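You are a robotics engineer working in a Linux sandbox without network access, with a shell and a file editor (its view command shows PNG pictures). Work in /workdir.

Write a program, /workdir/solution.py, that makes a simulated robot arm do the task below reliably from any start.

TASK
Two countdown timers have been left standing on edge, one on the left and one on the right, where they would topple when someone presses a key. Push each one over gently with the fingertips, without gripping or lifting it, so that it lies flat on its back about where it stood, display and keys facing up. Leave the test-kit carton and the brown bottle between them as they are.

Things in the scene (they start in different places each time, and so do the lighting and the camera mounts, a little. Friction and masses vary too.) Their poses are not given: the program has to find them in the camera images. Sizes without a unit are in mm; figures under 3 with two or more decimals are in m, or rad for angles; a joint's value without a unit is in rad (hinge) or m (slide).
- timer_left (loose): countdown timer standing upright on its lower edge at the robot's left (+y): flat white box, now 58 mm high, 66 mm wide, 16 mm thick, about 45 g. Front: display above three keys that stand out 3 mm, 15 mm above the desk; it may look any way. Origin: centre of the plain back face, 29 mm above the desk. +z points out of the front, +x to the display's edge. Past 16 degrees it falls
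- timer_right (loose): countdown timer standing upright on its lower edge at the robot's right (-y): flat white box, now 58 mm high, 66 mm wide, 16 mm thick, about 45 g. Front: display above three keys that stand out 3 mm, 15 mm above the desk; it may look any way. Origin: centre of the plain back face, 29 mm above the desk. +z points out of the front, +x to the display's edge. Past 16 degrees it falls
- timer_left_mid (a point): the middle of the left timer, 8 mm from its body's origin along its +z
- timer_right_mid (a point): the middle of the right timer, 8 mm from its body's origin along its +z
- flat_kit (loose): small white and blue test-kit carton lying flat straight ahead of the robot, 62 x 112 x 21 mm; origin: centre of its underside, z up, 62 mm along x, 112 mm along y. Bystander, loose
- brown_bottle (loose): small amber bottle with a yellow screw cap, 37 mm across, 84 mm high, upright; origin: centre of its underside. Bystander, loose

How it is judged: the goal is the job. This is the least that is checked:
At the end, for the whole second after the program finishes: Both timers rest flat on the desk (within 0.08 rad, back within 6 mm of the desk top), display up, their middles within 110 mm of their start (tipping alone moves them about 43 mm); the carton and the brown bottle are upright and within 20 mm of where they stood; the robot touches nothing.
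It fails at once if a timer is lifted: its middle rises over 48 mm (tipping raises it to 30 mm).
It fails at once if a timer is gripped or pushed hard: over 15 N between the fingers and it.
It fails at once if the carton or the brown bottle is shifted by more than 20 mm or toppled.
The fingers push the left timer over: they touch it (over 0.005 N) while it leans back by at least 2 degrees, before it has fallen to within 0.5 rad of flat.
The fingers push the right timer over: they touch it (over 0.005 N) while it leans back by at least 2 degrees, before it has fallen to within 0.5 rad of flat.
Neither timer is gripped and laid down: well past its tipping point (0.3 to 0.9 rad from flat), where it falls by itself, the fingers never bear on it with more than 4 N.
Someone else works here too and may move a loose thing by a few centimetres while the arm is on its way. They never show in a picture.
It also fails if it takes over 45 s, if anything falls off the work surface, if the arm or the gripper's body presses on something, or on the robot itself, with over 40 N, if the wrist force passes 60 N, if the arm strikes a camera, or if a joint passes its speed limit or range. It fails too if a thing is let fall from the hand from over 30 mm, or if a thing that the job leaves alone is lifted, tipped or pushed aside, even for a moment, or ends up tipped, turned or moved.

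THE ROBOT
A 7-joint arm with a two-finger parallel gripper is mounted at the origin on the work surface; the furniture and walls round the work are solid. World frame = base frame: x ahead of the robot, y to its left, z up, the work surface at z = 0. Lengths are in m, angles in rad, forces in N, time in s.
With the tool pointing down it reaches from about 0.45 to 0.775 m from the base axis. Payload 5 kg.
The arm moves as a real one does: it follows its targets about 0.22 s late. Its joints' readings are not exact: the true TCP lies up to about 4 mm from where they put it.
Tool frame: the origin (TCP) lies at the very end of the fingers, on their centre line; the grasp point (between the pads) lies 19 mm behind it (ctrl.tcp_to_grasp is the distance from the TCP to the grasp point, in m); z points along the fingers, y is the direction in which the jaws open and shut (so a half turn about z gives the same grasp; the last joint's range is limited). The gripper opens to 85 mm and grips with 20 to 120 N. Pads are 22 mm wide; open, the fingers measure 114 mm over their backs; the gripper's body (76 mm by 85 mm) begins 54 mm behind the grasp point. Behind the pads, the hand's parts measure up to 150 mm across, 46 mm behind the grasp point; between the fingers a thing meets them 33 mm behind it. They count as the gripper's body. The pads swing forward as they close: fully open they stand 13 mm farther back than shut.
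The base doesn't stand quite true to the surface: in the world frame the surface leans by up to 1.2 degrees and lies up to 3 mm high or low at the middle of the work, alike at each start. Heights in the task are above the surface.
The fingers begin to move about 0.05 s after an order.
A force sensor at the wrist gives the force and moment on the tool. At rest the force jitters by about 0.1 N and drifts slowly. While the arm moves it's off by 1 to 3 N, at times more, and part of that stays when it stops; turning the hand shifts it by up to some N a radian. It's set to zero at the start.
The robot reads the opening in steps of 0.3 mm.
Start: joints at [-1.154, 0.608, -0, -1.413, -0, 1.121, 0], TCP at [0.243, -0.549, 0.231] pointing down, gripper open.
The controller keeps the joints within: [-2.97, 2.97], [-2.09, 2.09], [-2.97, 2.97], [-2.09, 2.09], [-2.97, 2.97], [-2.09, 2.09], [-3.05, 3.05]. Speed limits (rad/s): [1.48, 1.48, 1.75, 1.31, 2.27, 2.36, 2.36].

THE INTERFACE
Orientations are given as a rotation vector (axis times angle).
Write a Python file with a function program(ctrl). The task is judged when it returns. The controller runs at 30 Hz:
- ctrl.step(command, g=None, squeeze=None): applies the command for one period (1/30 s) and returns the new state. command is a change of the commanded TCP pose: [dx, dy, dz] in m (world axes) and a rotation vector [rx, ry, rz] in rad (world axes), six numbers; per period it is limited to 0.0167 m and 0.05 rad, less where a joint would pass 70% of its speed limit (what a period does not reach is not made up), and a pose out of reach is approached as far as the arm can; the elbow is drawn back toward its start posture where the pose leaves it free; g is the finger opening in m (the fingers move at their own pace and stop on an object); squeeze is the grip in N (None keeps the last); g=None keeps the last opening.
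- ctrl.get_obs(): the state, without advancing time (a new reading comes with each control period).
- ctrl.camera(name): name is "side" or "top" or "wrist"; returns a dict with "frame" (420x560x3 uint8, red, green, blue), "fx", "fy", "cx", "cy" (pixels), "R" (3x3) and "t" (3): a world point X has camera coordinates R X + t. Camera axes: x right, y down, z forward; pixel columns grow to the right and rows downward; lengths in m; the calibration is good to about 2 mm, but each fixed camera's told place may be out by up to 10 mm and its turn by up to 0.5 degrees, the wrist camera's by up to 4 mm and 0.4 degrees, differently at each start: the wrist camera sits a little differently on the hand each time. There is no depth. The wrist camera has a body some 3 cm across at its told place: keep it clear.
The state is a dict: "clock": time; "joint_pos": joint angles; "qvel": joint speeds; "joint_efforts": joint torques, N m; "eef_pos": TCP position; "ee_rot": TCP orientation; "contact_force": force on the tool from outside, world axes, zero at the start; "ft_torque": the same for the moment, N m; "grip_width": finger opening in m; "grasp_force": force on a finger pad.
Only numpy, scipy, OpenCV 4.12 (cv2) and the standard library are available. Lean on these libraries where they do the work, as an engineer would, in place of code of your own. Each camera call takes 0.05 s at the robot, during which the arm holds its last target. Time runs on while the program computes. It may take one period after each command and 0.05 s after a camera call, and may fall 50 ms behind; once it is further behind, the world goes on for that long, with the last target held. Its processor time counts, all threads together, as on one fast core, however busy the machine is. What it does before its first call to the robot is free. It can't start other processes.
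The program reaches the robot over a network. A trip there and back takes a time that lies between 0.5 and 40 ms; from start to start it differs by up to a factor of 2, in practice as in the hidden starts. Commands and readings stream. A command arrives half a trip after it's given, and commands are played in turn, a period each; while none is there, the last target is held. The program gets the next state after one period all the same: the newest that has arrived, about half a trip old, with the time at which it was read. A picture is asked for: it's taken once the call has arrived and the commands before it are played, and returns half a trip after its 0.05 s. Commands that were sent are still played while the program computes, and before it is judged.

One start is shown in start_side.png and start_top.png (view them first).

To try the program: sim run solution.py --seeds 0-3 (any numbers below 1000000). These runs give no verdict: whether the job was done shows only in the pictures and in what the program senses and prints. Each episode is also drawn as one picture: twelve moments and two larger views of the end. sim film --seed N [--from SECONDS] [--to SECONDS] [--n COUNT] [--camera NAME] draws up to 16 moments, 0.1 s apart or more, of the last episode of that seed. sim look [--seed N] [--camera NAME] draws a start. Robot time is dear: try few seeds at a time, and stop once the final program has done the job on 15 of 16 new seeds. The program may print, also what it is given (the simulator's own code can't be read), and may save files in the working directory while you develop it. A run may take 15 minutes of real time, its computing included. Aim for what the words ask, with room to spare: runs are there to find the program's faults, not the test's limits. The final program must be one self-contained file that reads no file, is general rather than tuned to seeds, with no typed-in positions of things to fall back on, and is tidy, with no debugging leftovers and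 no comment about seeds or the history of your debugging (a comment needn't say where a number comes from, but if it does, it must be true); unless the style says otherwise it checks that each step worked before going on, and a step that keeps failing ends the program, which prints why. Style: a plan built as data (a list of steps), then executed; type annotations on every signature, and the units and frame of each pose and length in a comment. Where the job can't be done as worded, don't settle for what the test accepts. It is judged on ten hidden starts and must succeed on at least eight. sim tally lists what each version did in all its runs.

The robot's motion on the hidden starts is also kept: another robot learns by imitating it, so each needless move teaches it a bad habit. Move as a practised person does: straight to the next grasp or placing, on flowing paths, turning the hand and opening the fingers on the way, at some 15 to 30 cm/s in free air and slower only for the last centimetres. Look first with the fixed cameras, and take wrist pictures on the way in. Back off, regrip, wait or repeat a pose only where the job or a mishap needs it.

View /workdir/start_side.png

View /workdir/start_top.png

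```bash
cd /workdir; ls -la; sim --help; which python python3; python3 -c "import cv2,scipy,numpy;print(cv2.__version__,scipy.__version__,numpy.__version__)"; nproc
```

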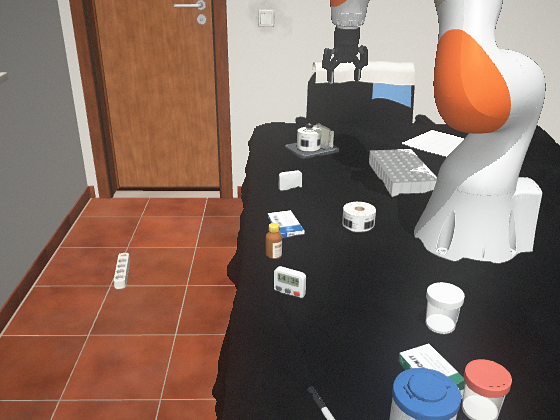

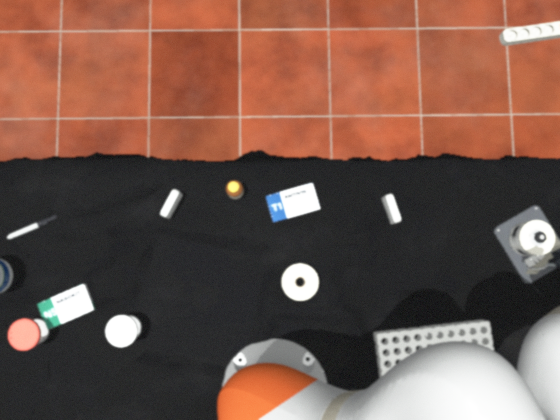

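```text
total 732
drwxr-xr-x  3 agent agent   4096 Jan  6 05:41 .
drwxr-xr-x 23 root  root    4096 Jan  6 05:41 ..
drwxr-xr-x  2 agent agent   4096 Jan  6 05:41 pics
-rw-r--r--  1 agent agent 385014 Jan  1  1970 start_side.png
-rw-r--r--  1 agent agent 349025 Jan  1  1970 start_top.png
usage: sim [-h] {run,look,film,tally} ...

positional arguments:
  {run,look,film,tally}

options:
  -h, --help            show this help message and exit
/bin/python
/bin/python3
4.12.0 1.16.1 2.3.5
4
```

```bash
cd /workdir; for c in run look film tally; do sim $c --help; done; ls pics; for s in 0 1 2 3 4 5; do sim look --seed $s; done; ls pics
```

```text
usage: sim run [-h] [--seeds SEEDS] [--film] program

positional arguments:
  program

options:
  -h, --help     show this help message and exit
  --seeds SEEDS
  --film
usage: sim look [-h] [--seed SEED] [--camera CAMERA]

options:
  -h, --help       show this help message and exit
  --seed SEED
  --camera CAMERA
usage: sim film [-h] [--seed SEED] [--from START] [--to STOP] [--n N]
                [--camera CAMERA]

options:
  -h, --help       show this help message and exit
  --seed SEED
  --from START
  --to STOP
  --n N
  --camera CAMERA
usage: sim tally [-h] [program]

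positional arguments:
  program

options:
  -h, --help  show this help message and exit
picture: /workdir/pics/look_1.png
picture: /workdir/pics/look_2.png
picture: /workdir/pics/look_3.png
picture: /workdir/pics/look_4.png
picture: /workdir/pics/look_5.png
picture: /workdir/pics/look_6.png
look_1.png
look_2.png
look_3.png
look_4.png
look_5.png
look_6.png
```

View /workdir/pics/look_1.png

View /workdir/pics/look_2.png

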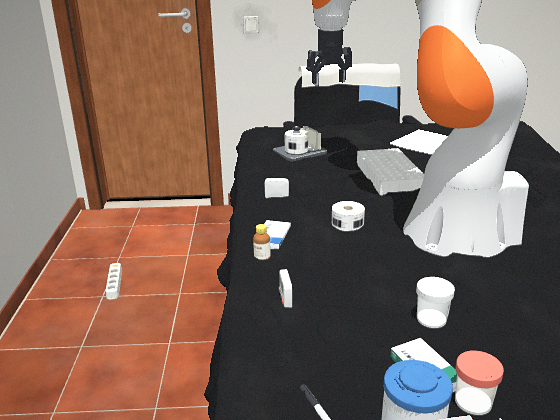

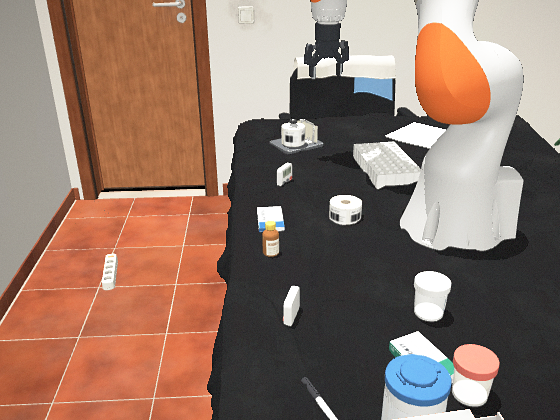

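```bash
cd /workdir; mkdir -p d; cat > probe.py <<'E'
import numpy as np, pickle, time, os
from scipy.spatial.transform import Rotation as Rot
def program(ctrl):
    o=ctrl.get_obs(); print(o, ctrl.tcp_to_grasp, [a for a in dir(ctrl) if not a.startswith('_')])
    d={n:ctrl.camera(n) for n in ('top','side','wrist')}
    d['obs']=o
    Rt=Rot.from_rotvec(o['ee_rot']).as_matrix()
    for n in ('top','side','wrist'):
        c=d[n]; R=np.array(c['R']);t=np.array(c['t'])
        print(n,[k for k in c],c['fx'],c['cx'],c['cy'],-R.T@t,R.round(3))
    print(Rt.round(3), Rt.T@(-R.T@t-o['eef_pos']), (Rt.T@R.T).round(3))
    pickle.dump(d,open('d/p%d.pkl'%len(os.listdir('d')),'wb'))
E
sim run probe.py --seeds 0-0; ls d pics
```

```text
seed 0: ran (1.53 s)
  peaks (forces smoothed over 0.04 s; joint_speed as a share of its limit): {'wrist_N': 0.02, 'joint_speed': 0.0}
  printed:
    {'clock': 0.0, 'joint_pos': array([-1.15400165e+00,  6.07799235e-01,  3.27243093e-06, -1.41319894e+00,
           -4.01857887e-08,  1.12059542e+00,  3.24720149e-06]), 'qvel': array([-9.90951525e-04, -4.11155387e-04, -9.80577482e-04, -4.86742166e-05,
            3.72900617e-04,  1.42576796e-03, -1.51998239e-04]), 'joint_efforts': array([ 6.55659072e-01, -5.82514299e+01, -8.81964795e-02,  2.38910178e+01,
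           -6.14427467e-01,  2.13059879e-03,  3.71097134e-03]), 'eef_pos': array([ 0.24289643, -0.54862446,  0.23132194]), 'ee_rot': array([-2.63297449e+00,  1.71377853e+00, -3.33954811e-07]), 'contact_force': array([0., 0., 0.]), 'ft_torque': array([-0.00301524, -0.00195037, -0.0045354 ]), 'grasp_force': 0.0, 'grip_width': 0.08534} 0.0187 ['MotionError', 'camera', 'get_obs', 'step', 'tcp_to_grasp']
    top ['frame', 'fx', 'fy', 'cx', 'cy', 'R', 't'] 583.0292042144081 271.1378356859603 199.4689136572882 [0.32738642 0.02405905 1.3606264 ] [[-0.    -1.     0.006]
     [-0.996 -0.    -0.085]
     [ 0.085 -0.006 -0.996]]
    side ['frame', 'fx', 'fy', 'cx', 'cy', 'R', 't'] 562.0802012656347 279.5063503557744 214.5862983373952 [0.4673069  1.180775   0.63316899] [[-0.999  0.04   0.001]
     [ 0.017  0.441 -0.897]
     [-0.036 -0.897 -0.441]]
    wrist ['frame', 'fx', 'fy', 'cx', 'cy', 'R', 't'] 313.750008499727 277.4238988644774 209.52439836029114 [ 0.2926826  -0.61122675  0.37400686] [[-0.914 -0.405 -0.   ]
     [-0.385  0.87   0.308]
     [-0.125  0.282 -0.951]]
    [[ 0.405 -0.914  0.   ]
     [-0.914 -0.405  0.   ]
     [-0.    -0.    -1.   ]] [ 0.07739785 -0.02018096 -0.14268496] [[-0.    -0.951 -0.308]
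     [ 1.     0.    -0.   ]
     [ 0.    -0.308  0.951]]
1 run
d:
p0.pkl

pics:
look_1.png
look_2.png
look_3.png
look_4.png
look_5.png
look_6.png
```

```bash
cd /workdir; sed -i 's/^    o=ctrl.get_obs();.*/    o=ctrl.get_obs()/; /print/d; /for n in (.top.,.side.,.wrist.):$/d; /c=d\[n\]/d' probe.py; cat probe.py; sim run probe.py --seeds 1-11 | tail -5; python -c "
import pickle,cv2,numpy as np
D=[pickle.load(open(f'd/p{i}.pkl','rb')) for i in range(12)]
for n in ('top','side','wrist'):
    im=np.vstack([np.hstack([D[r*3+c][n]['frame'] for c in range(3)]) for r in range(4)])
    cv2.imwrite(f'pics/all_{n}.png',im[...,::-1])
for d in D:
    for n in ('top','side','wrist'):
        c=d[n];print(n,round(c['fx'],1),round(c['fy'],1),round(c['cx'],1),round(c['cy'],1),(-c['R'].T@c['t']).round(3),end=' | ')
    print()
"
```

```text
import numpy as np, pickle, time, os
from scipy.spatial.transform import Rotation as Rot
def program(ctrl):
    o=ctrl.get_obs()
    d={n:ctrl.camera(n) for n in ('top','side','wrist')}
    d['obs']=o
    Rt=Rot.from_rotvec(o['ee_rot']).as_matrix()
    pickle.dump(d,open('d/p%d.pkl'%len(os.listdir('d')),'wb'))
seed 10: ran (1.57 s)
  peaks (forces smoothed over 0.04 s; joint_speed as a share of its limit): {'wrist_N': 0.02, 'joint_speed': 0.0}
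seed 11: ran (1.54 s)
  peaks (forces smoothed over 0.04 s; joint_speed as a share of its limit): {'wrist_N': 0.02, 'joint_speed': 0.0}
11 run
top 583.0 583.0 271.1 199.5 [0.327 0.024 1.361] | side 562.1 562.1 279.5 214.6 [0.467 1.181 0.633] | wrist 313.8 313.8 277.4 209.5 [ 0.293 -0.611  0.374] | 
top 583.0 583.0 271.1 199.5 [0.312 0.006 1.387] | side 562.1 562.1 279.5 214.6 [0.491 1.183 0.652] | wrist 313.8 313.8 277.4 209.5 [ 0.293 -0.611  0.374] | 
top 583.0 583.0 271.1 199.5 [0.322 0.015 1.353] | side 562.1 562.1 279.5 214.6 [0.485 1.185 0.657] | wrist 313.8 313.8 277.4 209.5 [ 0.293 -0.611  0.374] | 
top 583.0 583.0 271.1 199.5 [0.327 0.005 1.38 ] | side 562.1 562.1 279.5 214.6 [0.467 1.182 0.65 ] | wrist 313.8 313.8 277.4 209.5 [ 0.293 -0.611  0.374] | 
top 583.0 583.0 271.1 199.5 [0.325 0.012 1.348] | side 562.1 562.1 279.5 214.6 [0.474 1.185 0.657] | wrist 313.8 313.8 277.4 209.5 [ 0.293 -0.611  0.374] | 
top 583.0 583.0 271.1 199.5 [0.301 0.012 1.379] | side 562.1 562.1 279.5 214.6 [0.494 1.175 0.645] | wrist 313.8 313.8 277.4 209.5 [ 0.293 -0.611  0.374] | 
top 583.0 583.0 271.1 199.5 [ 0.307 -0.006  1.383] | side 562.1 562.1 279.5 214.6 [0.469 1.18  0.661] | wrist 313.8 313.8 277.4 209.5 [ 0.293 -0.611  0.374] | 
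top 583.0 583.0 271.1 199.5 [0.322 0.022 1.351] | side 562.1 562.1 279.5 214.6 [0.468 1.164 0.63 ] | wrist 313.8 313.8 277.4 209.5 [ 0.293 -0.611  0.374] | 
top 583.0 583.0 271.1 199.5 [0.3   0.017 1.375] | side 562.1 562.1 279.5 214.6 [0.495 1.187 0.653] | wrist 313.8 313.8 277.4 209.5 [ 0.293 -0.611  0.374] | 
top 583.0 583.0 271.1 199.5 [0.301 0.009 1.379] | side 562.1 562.1 279.5 214.6 [0.485 1.162 0.639] | wrist 313.8 313.8 277.4 209.5 [ 0.293 -0.611  0.374] | 
top 583.0 583.0 271.1 199.5 [0.314 0.006 1.384] | side 562.1 562.1 279.5 214.6 [0.482 1.204 0.635] | wrist 313.8 313.8 277.4 209.5 [ 0.293 -0.611  0.374] | 
top 583.0 583.0 271.1 199.5 [0.3   0.01  1.353] | side 562.1 562.1 279.5 214.6 [0.474 1.178 0.643] | wrist 313.8 313.8 277.4 209.5 [ 0.293 -0.611  0.374] |
```

View /workdir/pics/all_top.png

View /workdir/pics/all_side.png

View /workdir/pics/all_wrist.png

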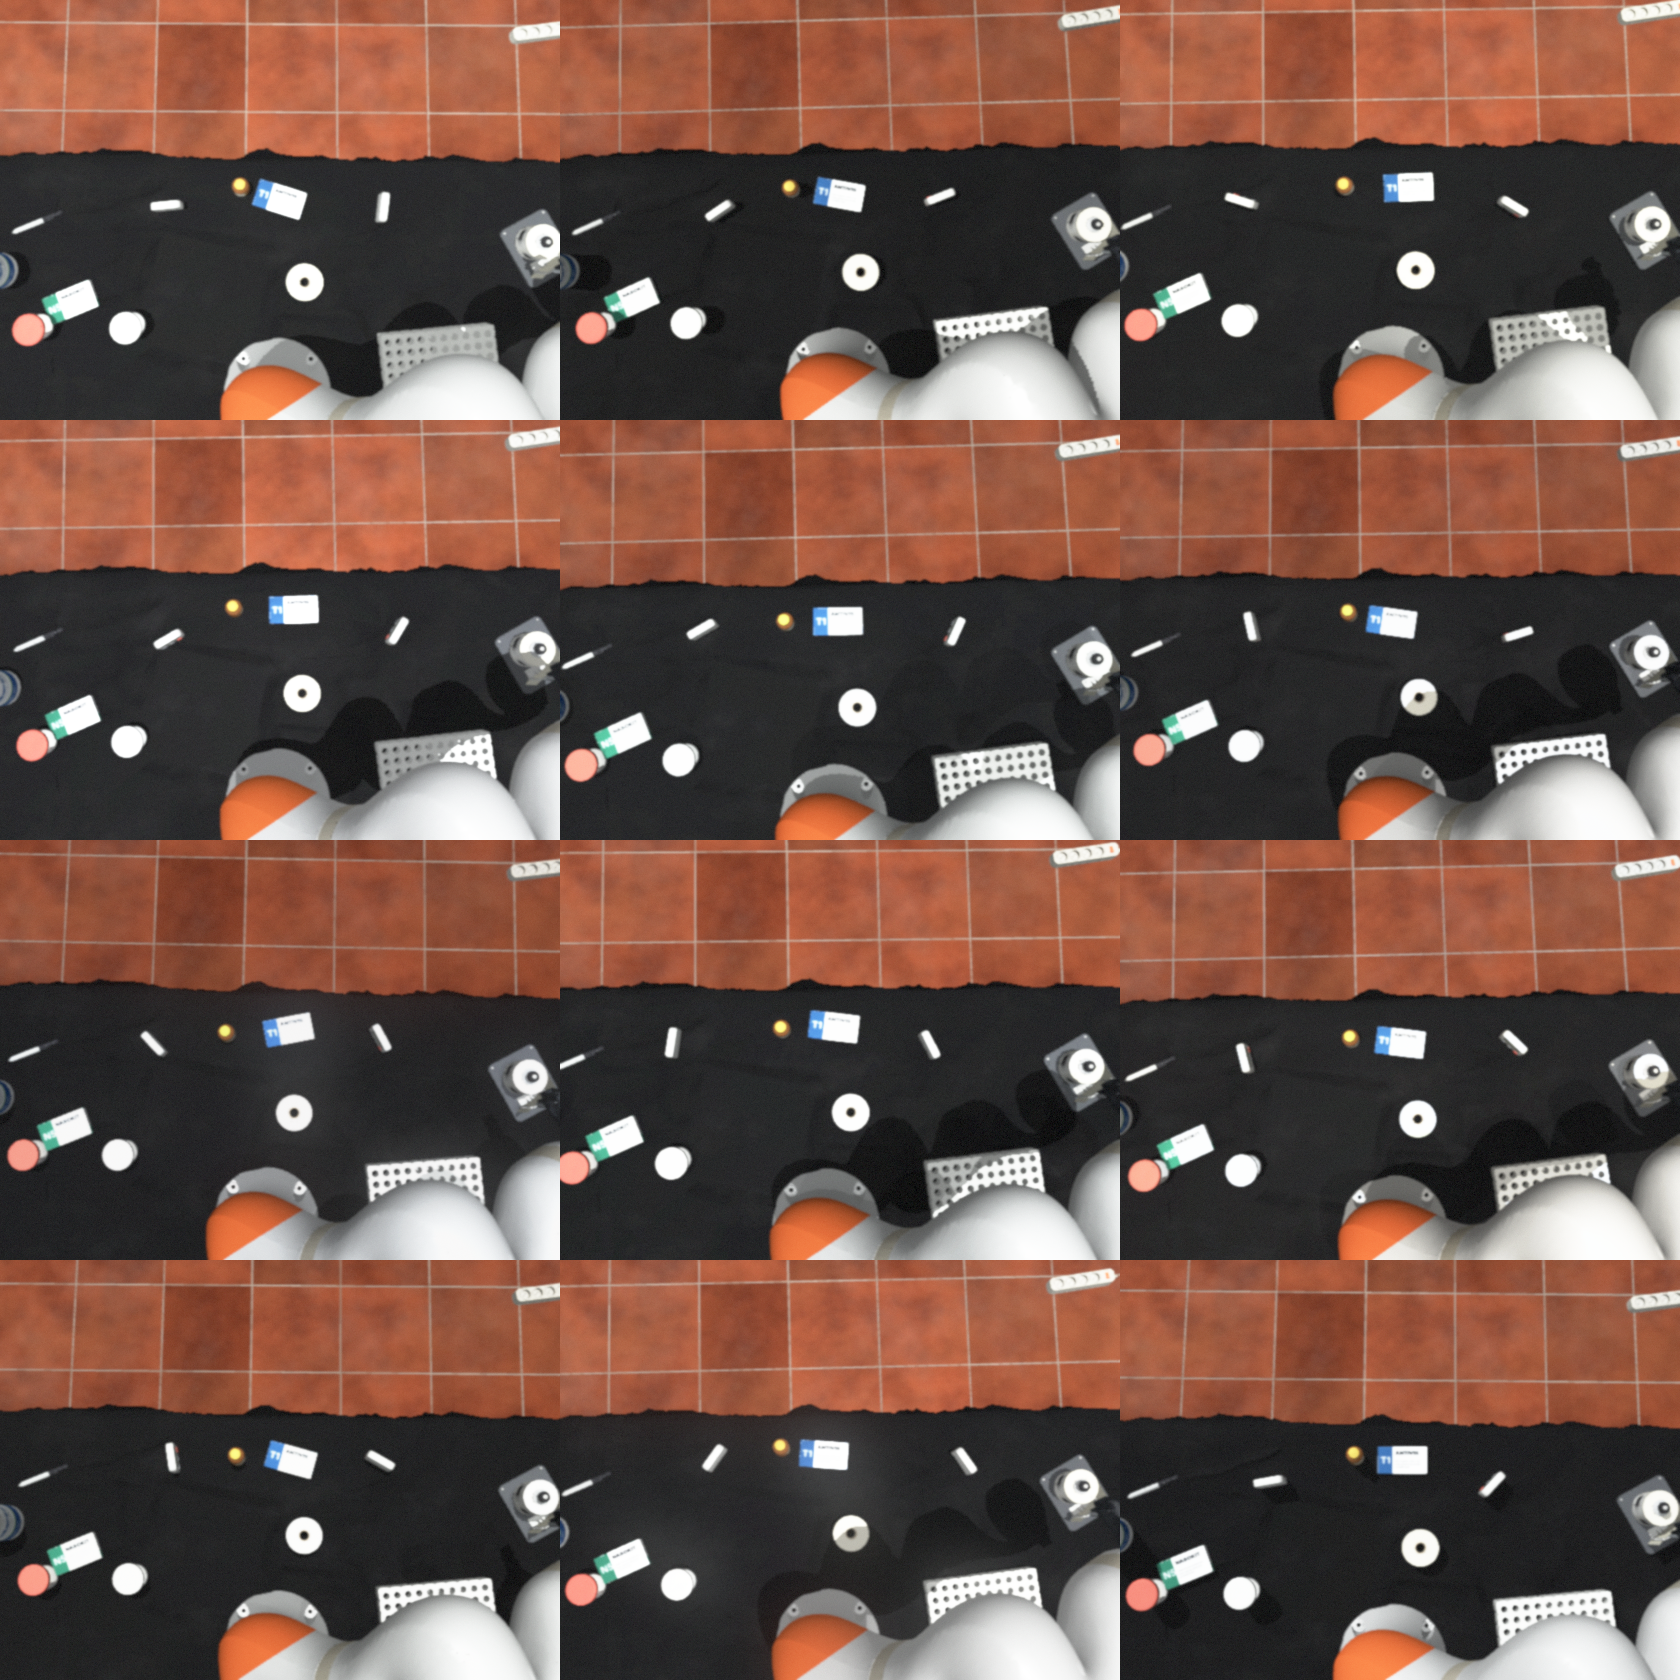

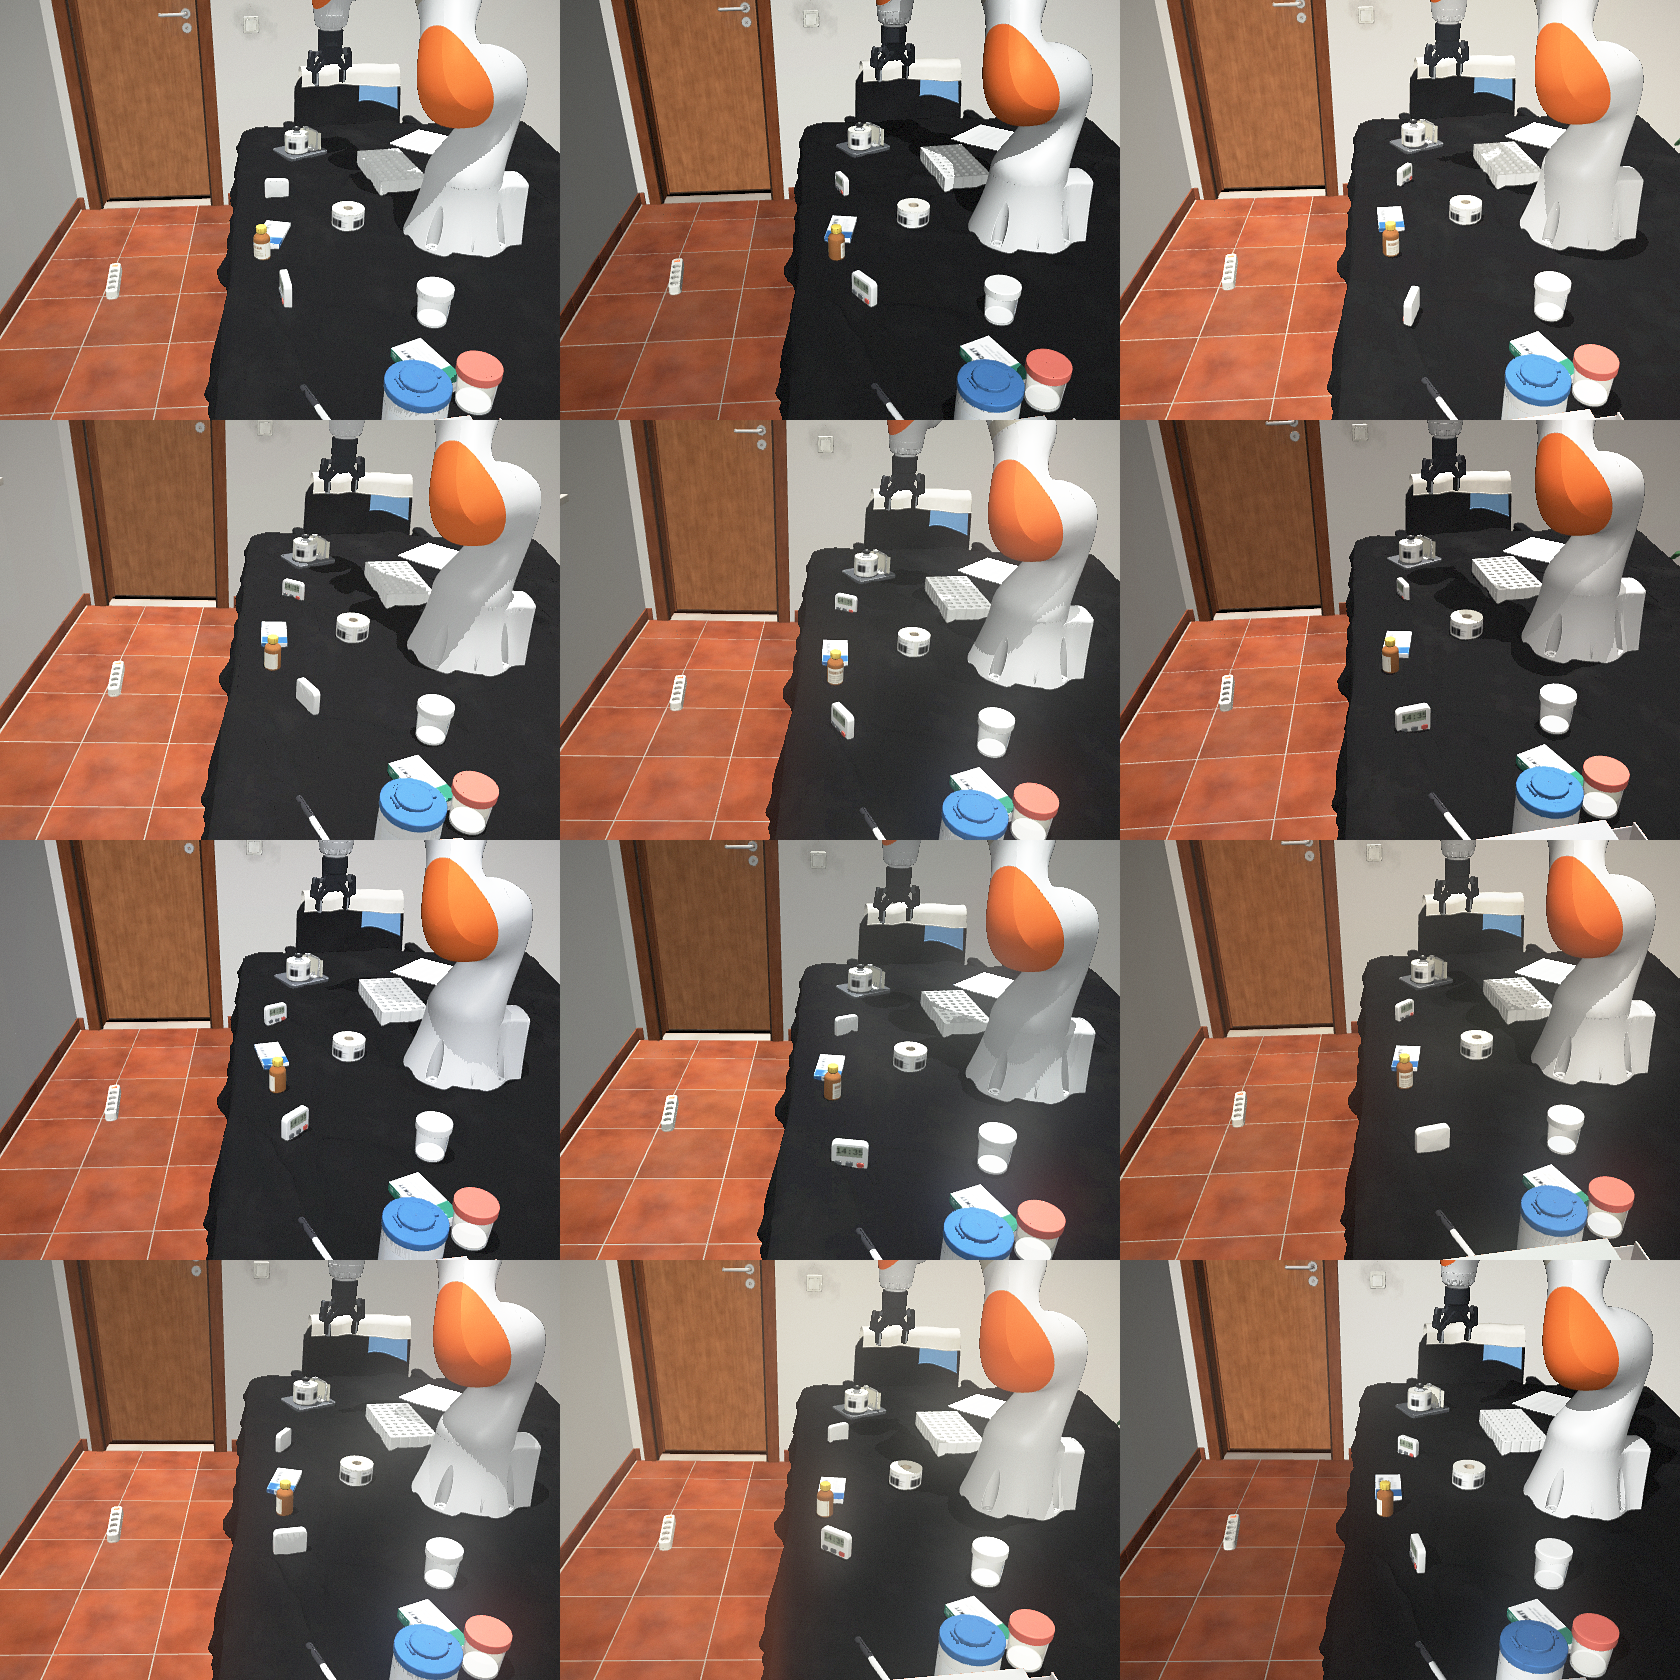

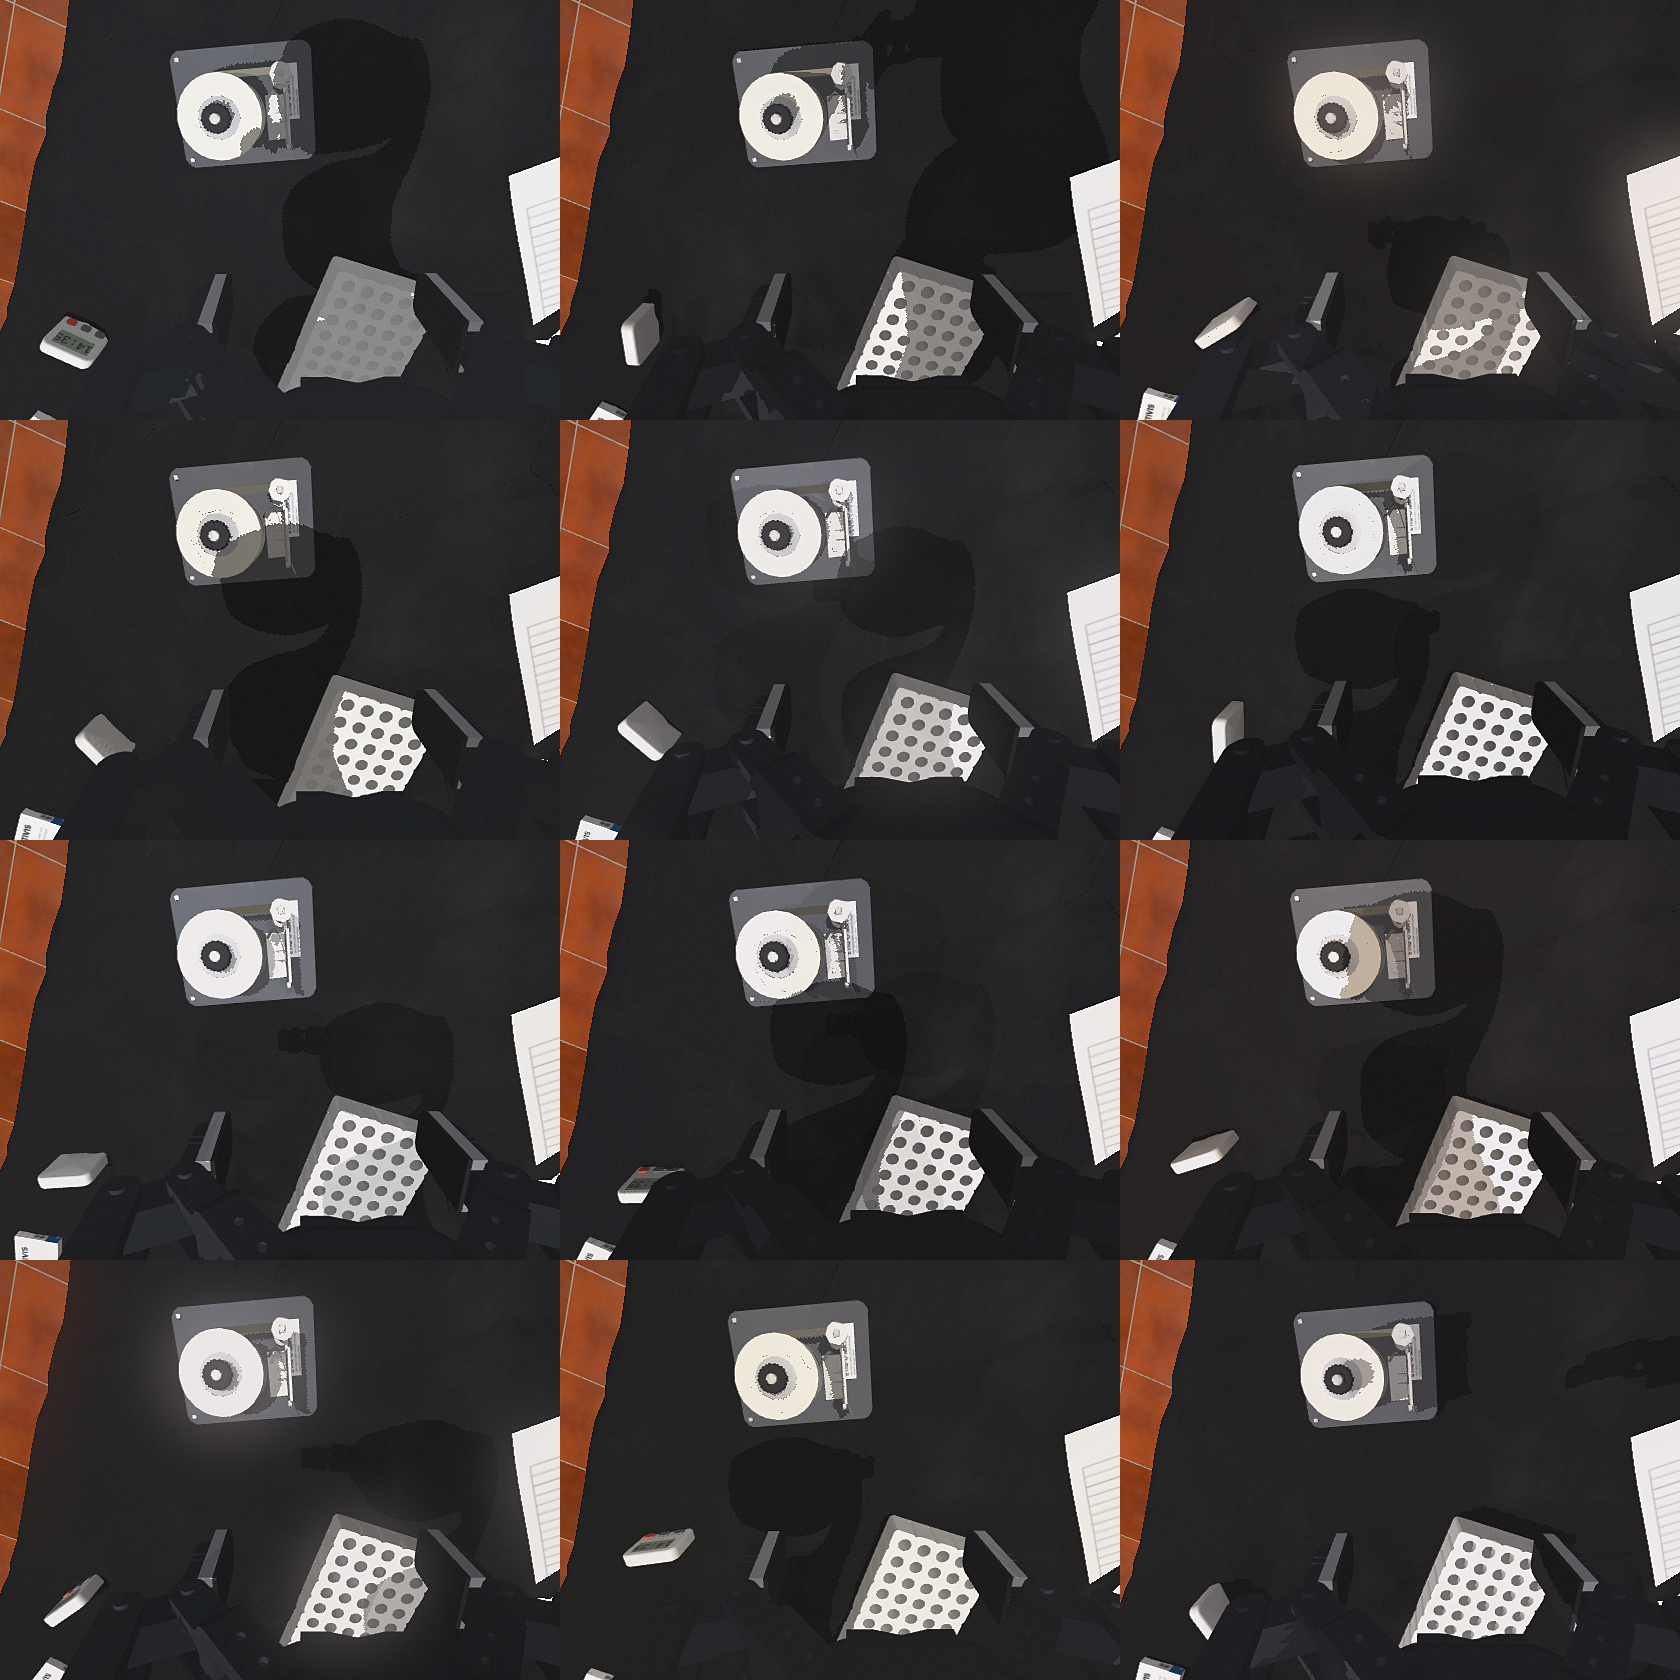

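```bash
cd /workdir; cat > z.py <<'E'
import pickle,cv2,numpy as np
D=[pickle.load(open(f'd/p{i}.pkl','rb')) for i in range(12)]
def proj(c,X):
    p=c['R']@X+c['t']; return np.array([c['fx']*p[0]/p[2]+c['cx'],c['fy']*p[1]/p[2]+c['cy']])
def back(c,u,z):
    o=-c['R'].T@c['t']; d=c['R'].T@np.array([(u[0]-c['cx'])/c['fx'],(u[1]-c['cy'])/c['fy'],1]); return o+d*(z-o[2])/d[2]
rows=[]
for d in D:
    c=d['top']; m=(c['frame'].min(2)>110).astype(np.uint8)
    n,l,st,ce=cv2.connectedComponentsWithStats(m)
    row=[]
    for i in range(1,n):
        X=back(c,ce[i],.04)
        if 150<st[i,4]<420 and X[0]>.35 and X[0]<.6 and abs(X[1])<.4:
            print(X.round(3),st[i,4],end=' ')
            for nm in('top','side'):
                u=proj(d[nm],X).round().astype(int)
                row.append((X[1],cv2.resize(d[nm]['frame'][u[1]-25:u[1]+25,u[0]-25:u[0]+25],None,fx=4,fy=4,interpolation=cv2.INTER_NEAREST)))
    print()
    row.sort(key=lambda a:-a[0])
    rows.append(np.hstack([r[1] for r in row][:4]))
cv2.imwrite('pics/z.png',np.hstack([np.vstack(rows[:6]),np.vstack(rows[6:])])[...,::-1])
E
python z.py
```

View /workdir/pics/z.png

```text
[ 0.424 -0.238  0.04 ] 364 [0.427 0.255 0.04 ] 314 
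[ 0.426 -0.247  0.04 ] 264 [0.409 0.267 0.04 ] 262 
[0.407 0.342 0.04 ] 290 [ 0.383 -0.273  0.04 ] 298 
[ 0.39  -0.291  0.04 ] 316 [0.378 0.237 0.04 ] 317 
[ 0.404 -0.284  0.04 ] 298 [0.429 0.288 0.04 ] 314 
[0.42  0.325 0.04 ] 290 [ 0.389 -0.293  0.04 ] 257 
[ 0.428 -0.264  0.04 ] 261 [0.401 0.265 0.04 ] 265 
[0.414 0.337 0.04 ] 342 [ 0.403 -0.244  0.04 ] 304 
[ 0.419 -0.295  0.04 ] 289 [0.4  0.33 0.04] 283 
[0.437 0.253 0.04 ] 277 [ 0.434 -0.231  0.04 ] 279 
[0.433 0.254 0.04 ] 352 [ 0.409 -0.326  0.04 ] 348 
[ 0.382 -0.224  0.04 ] 292 [0.383 0.282 0.04 ] 273
```

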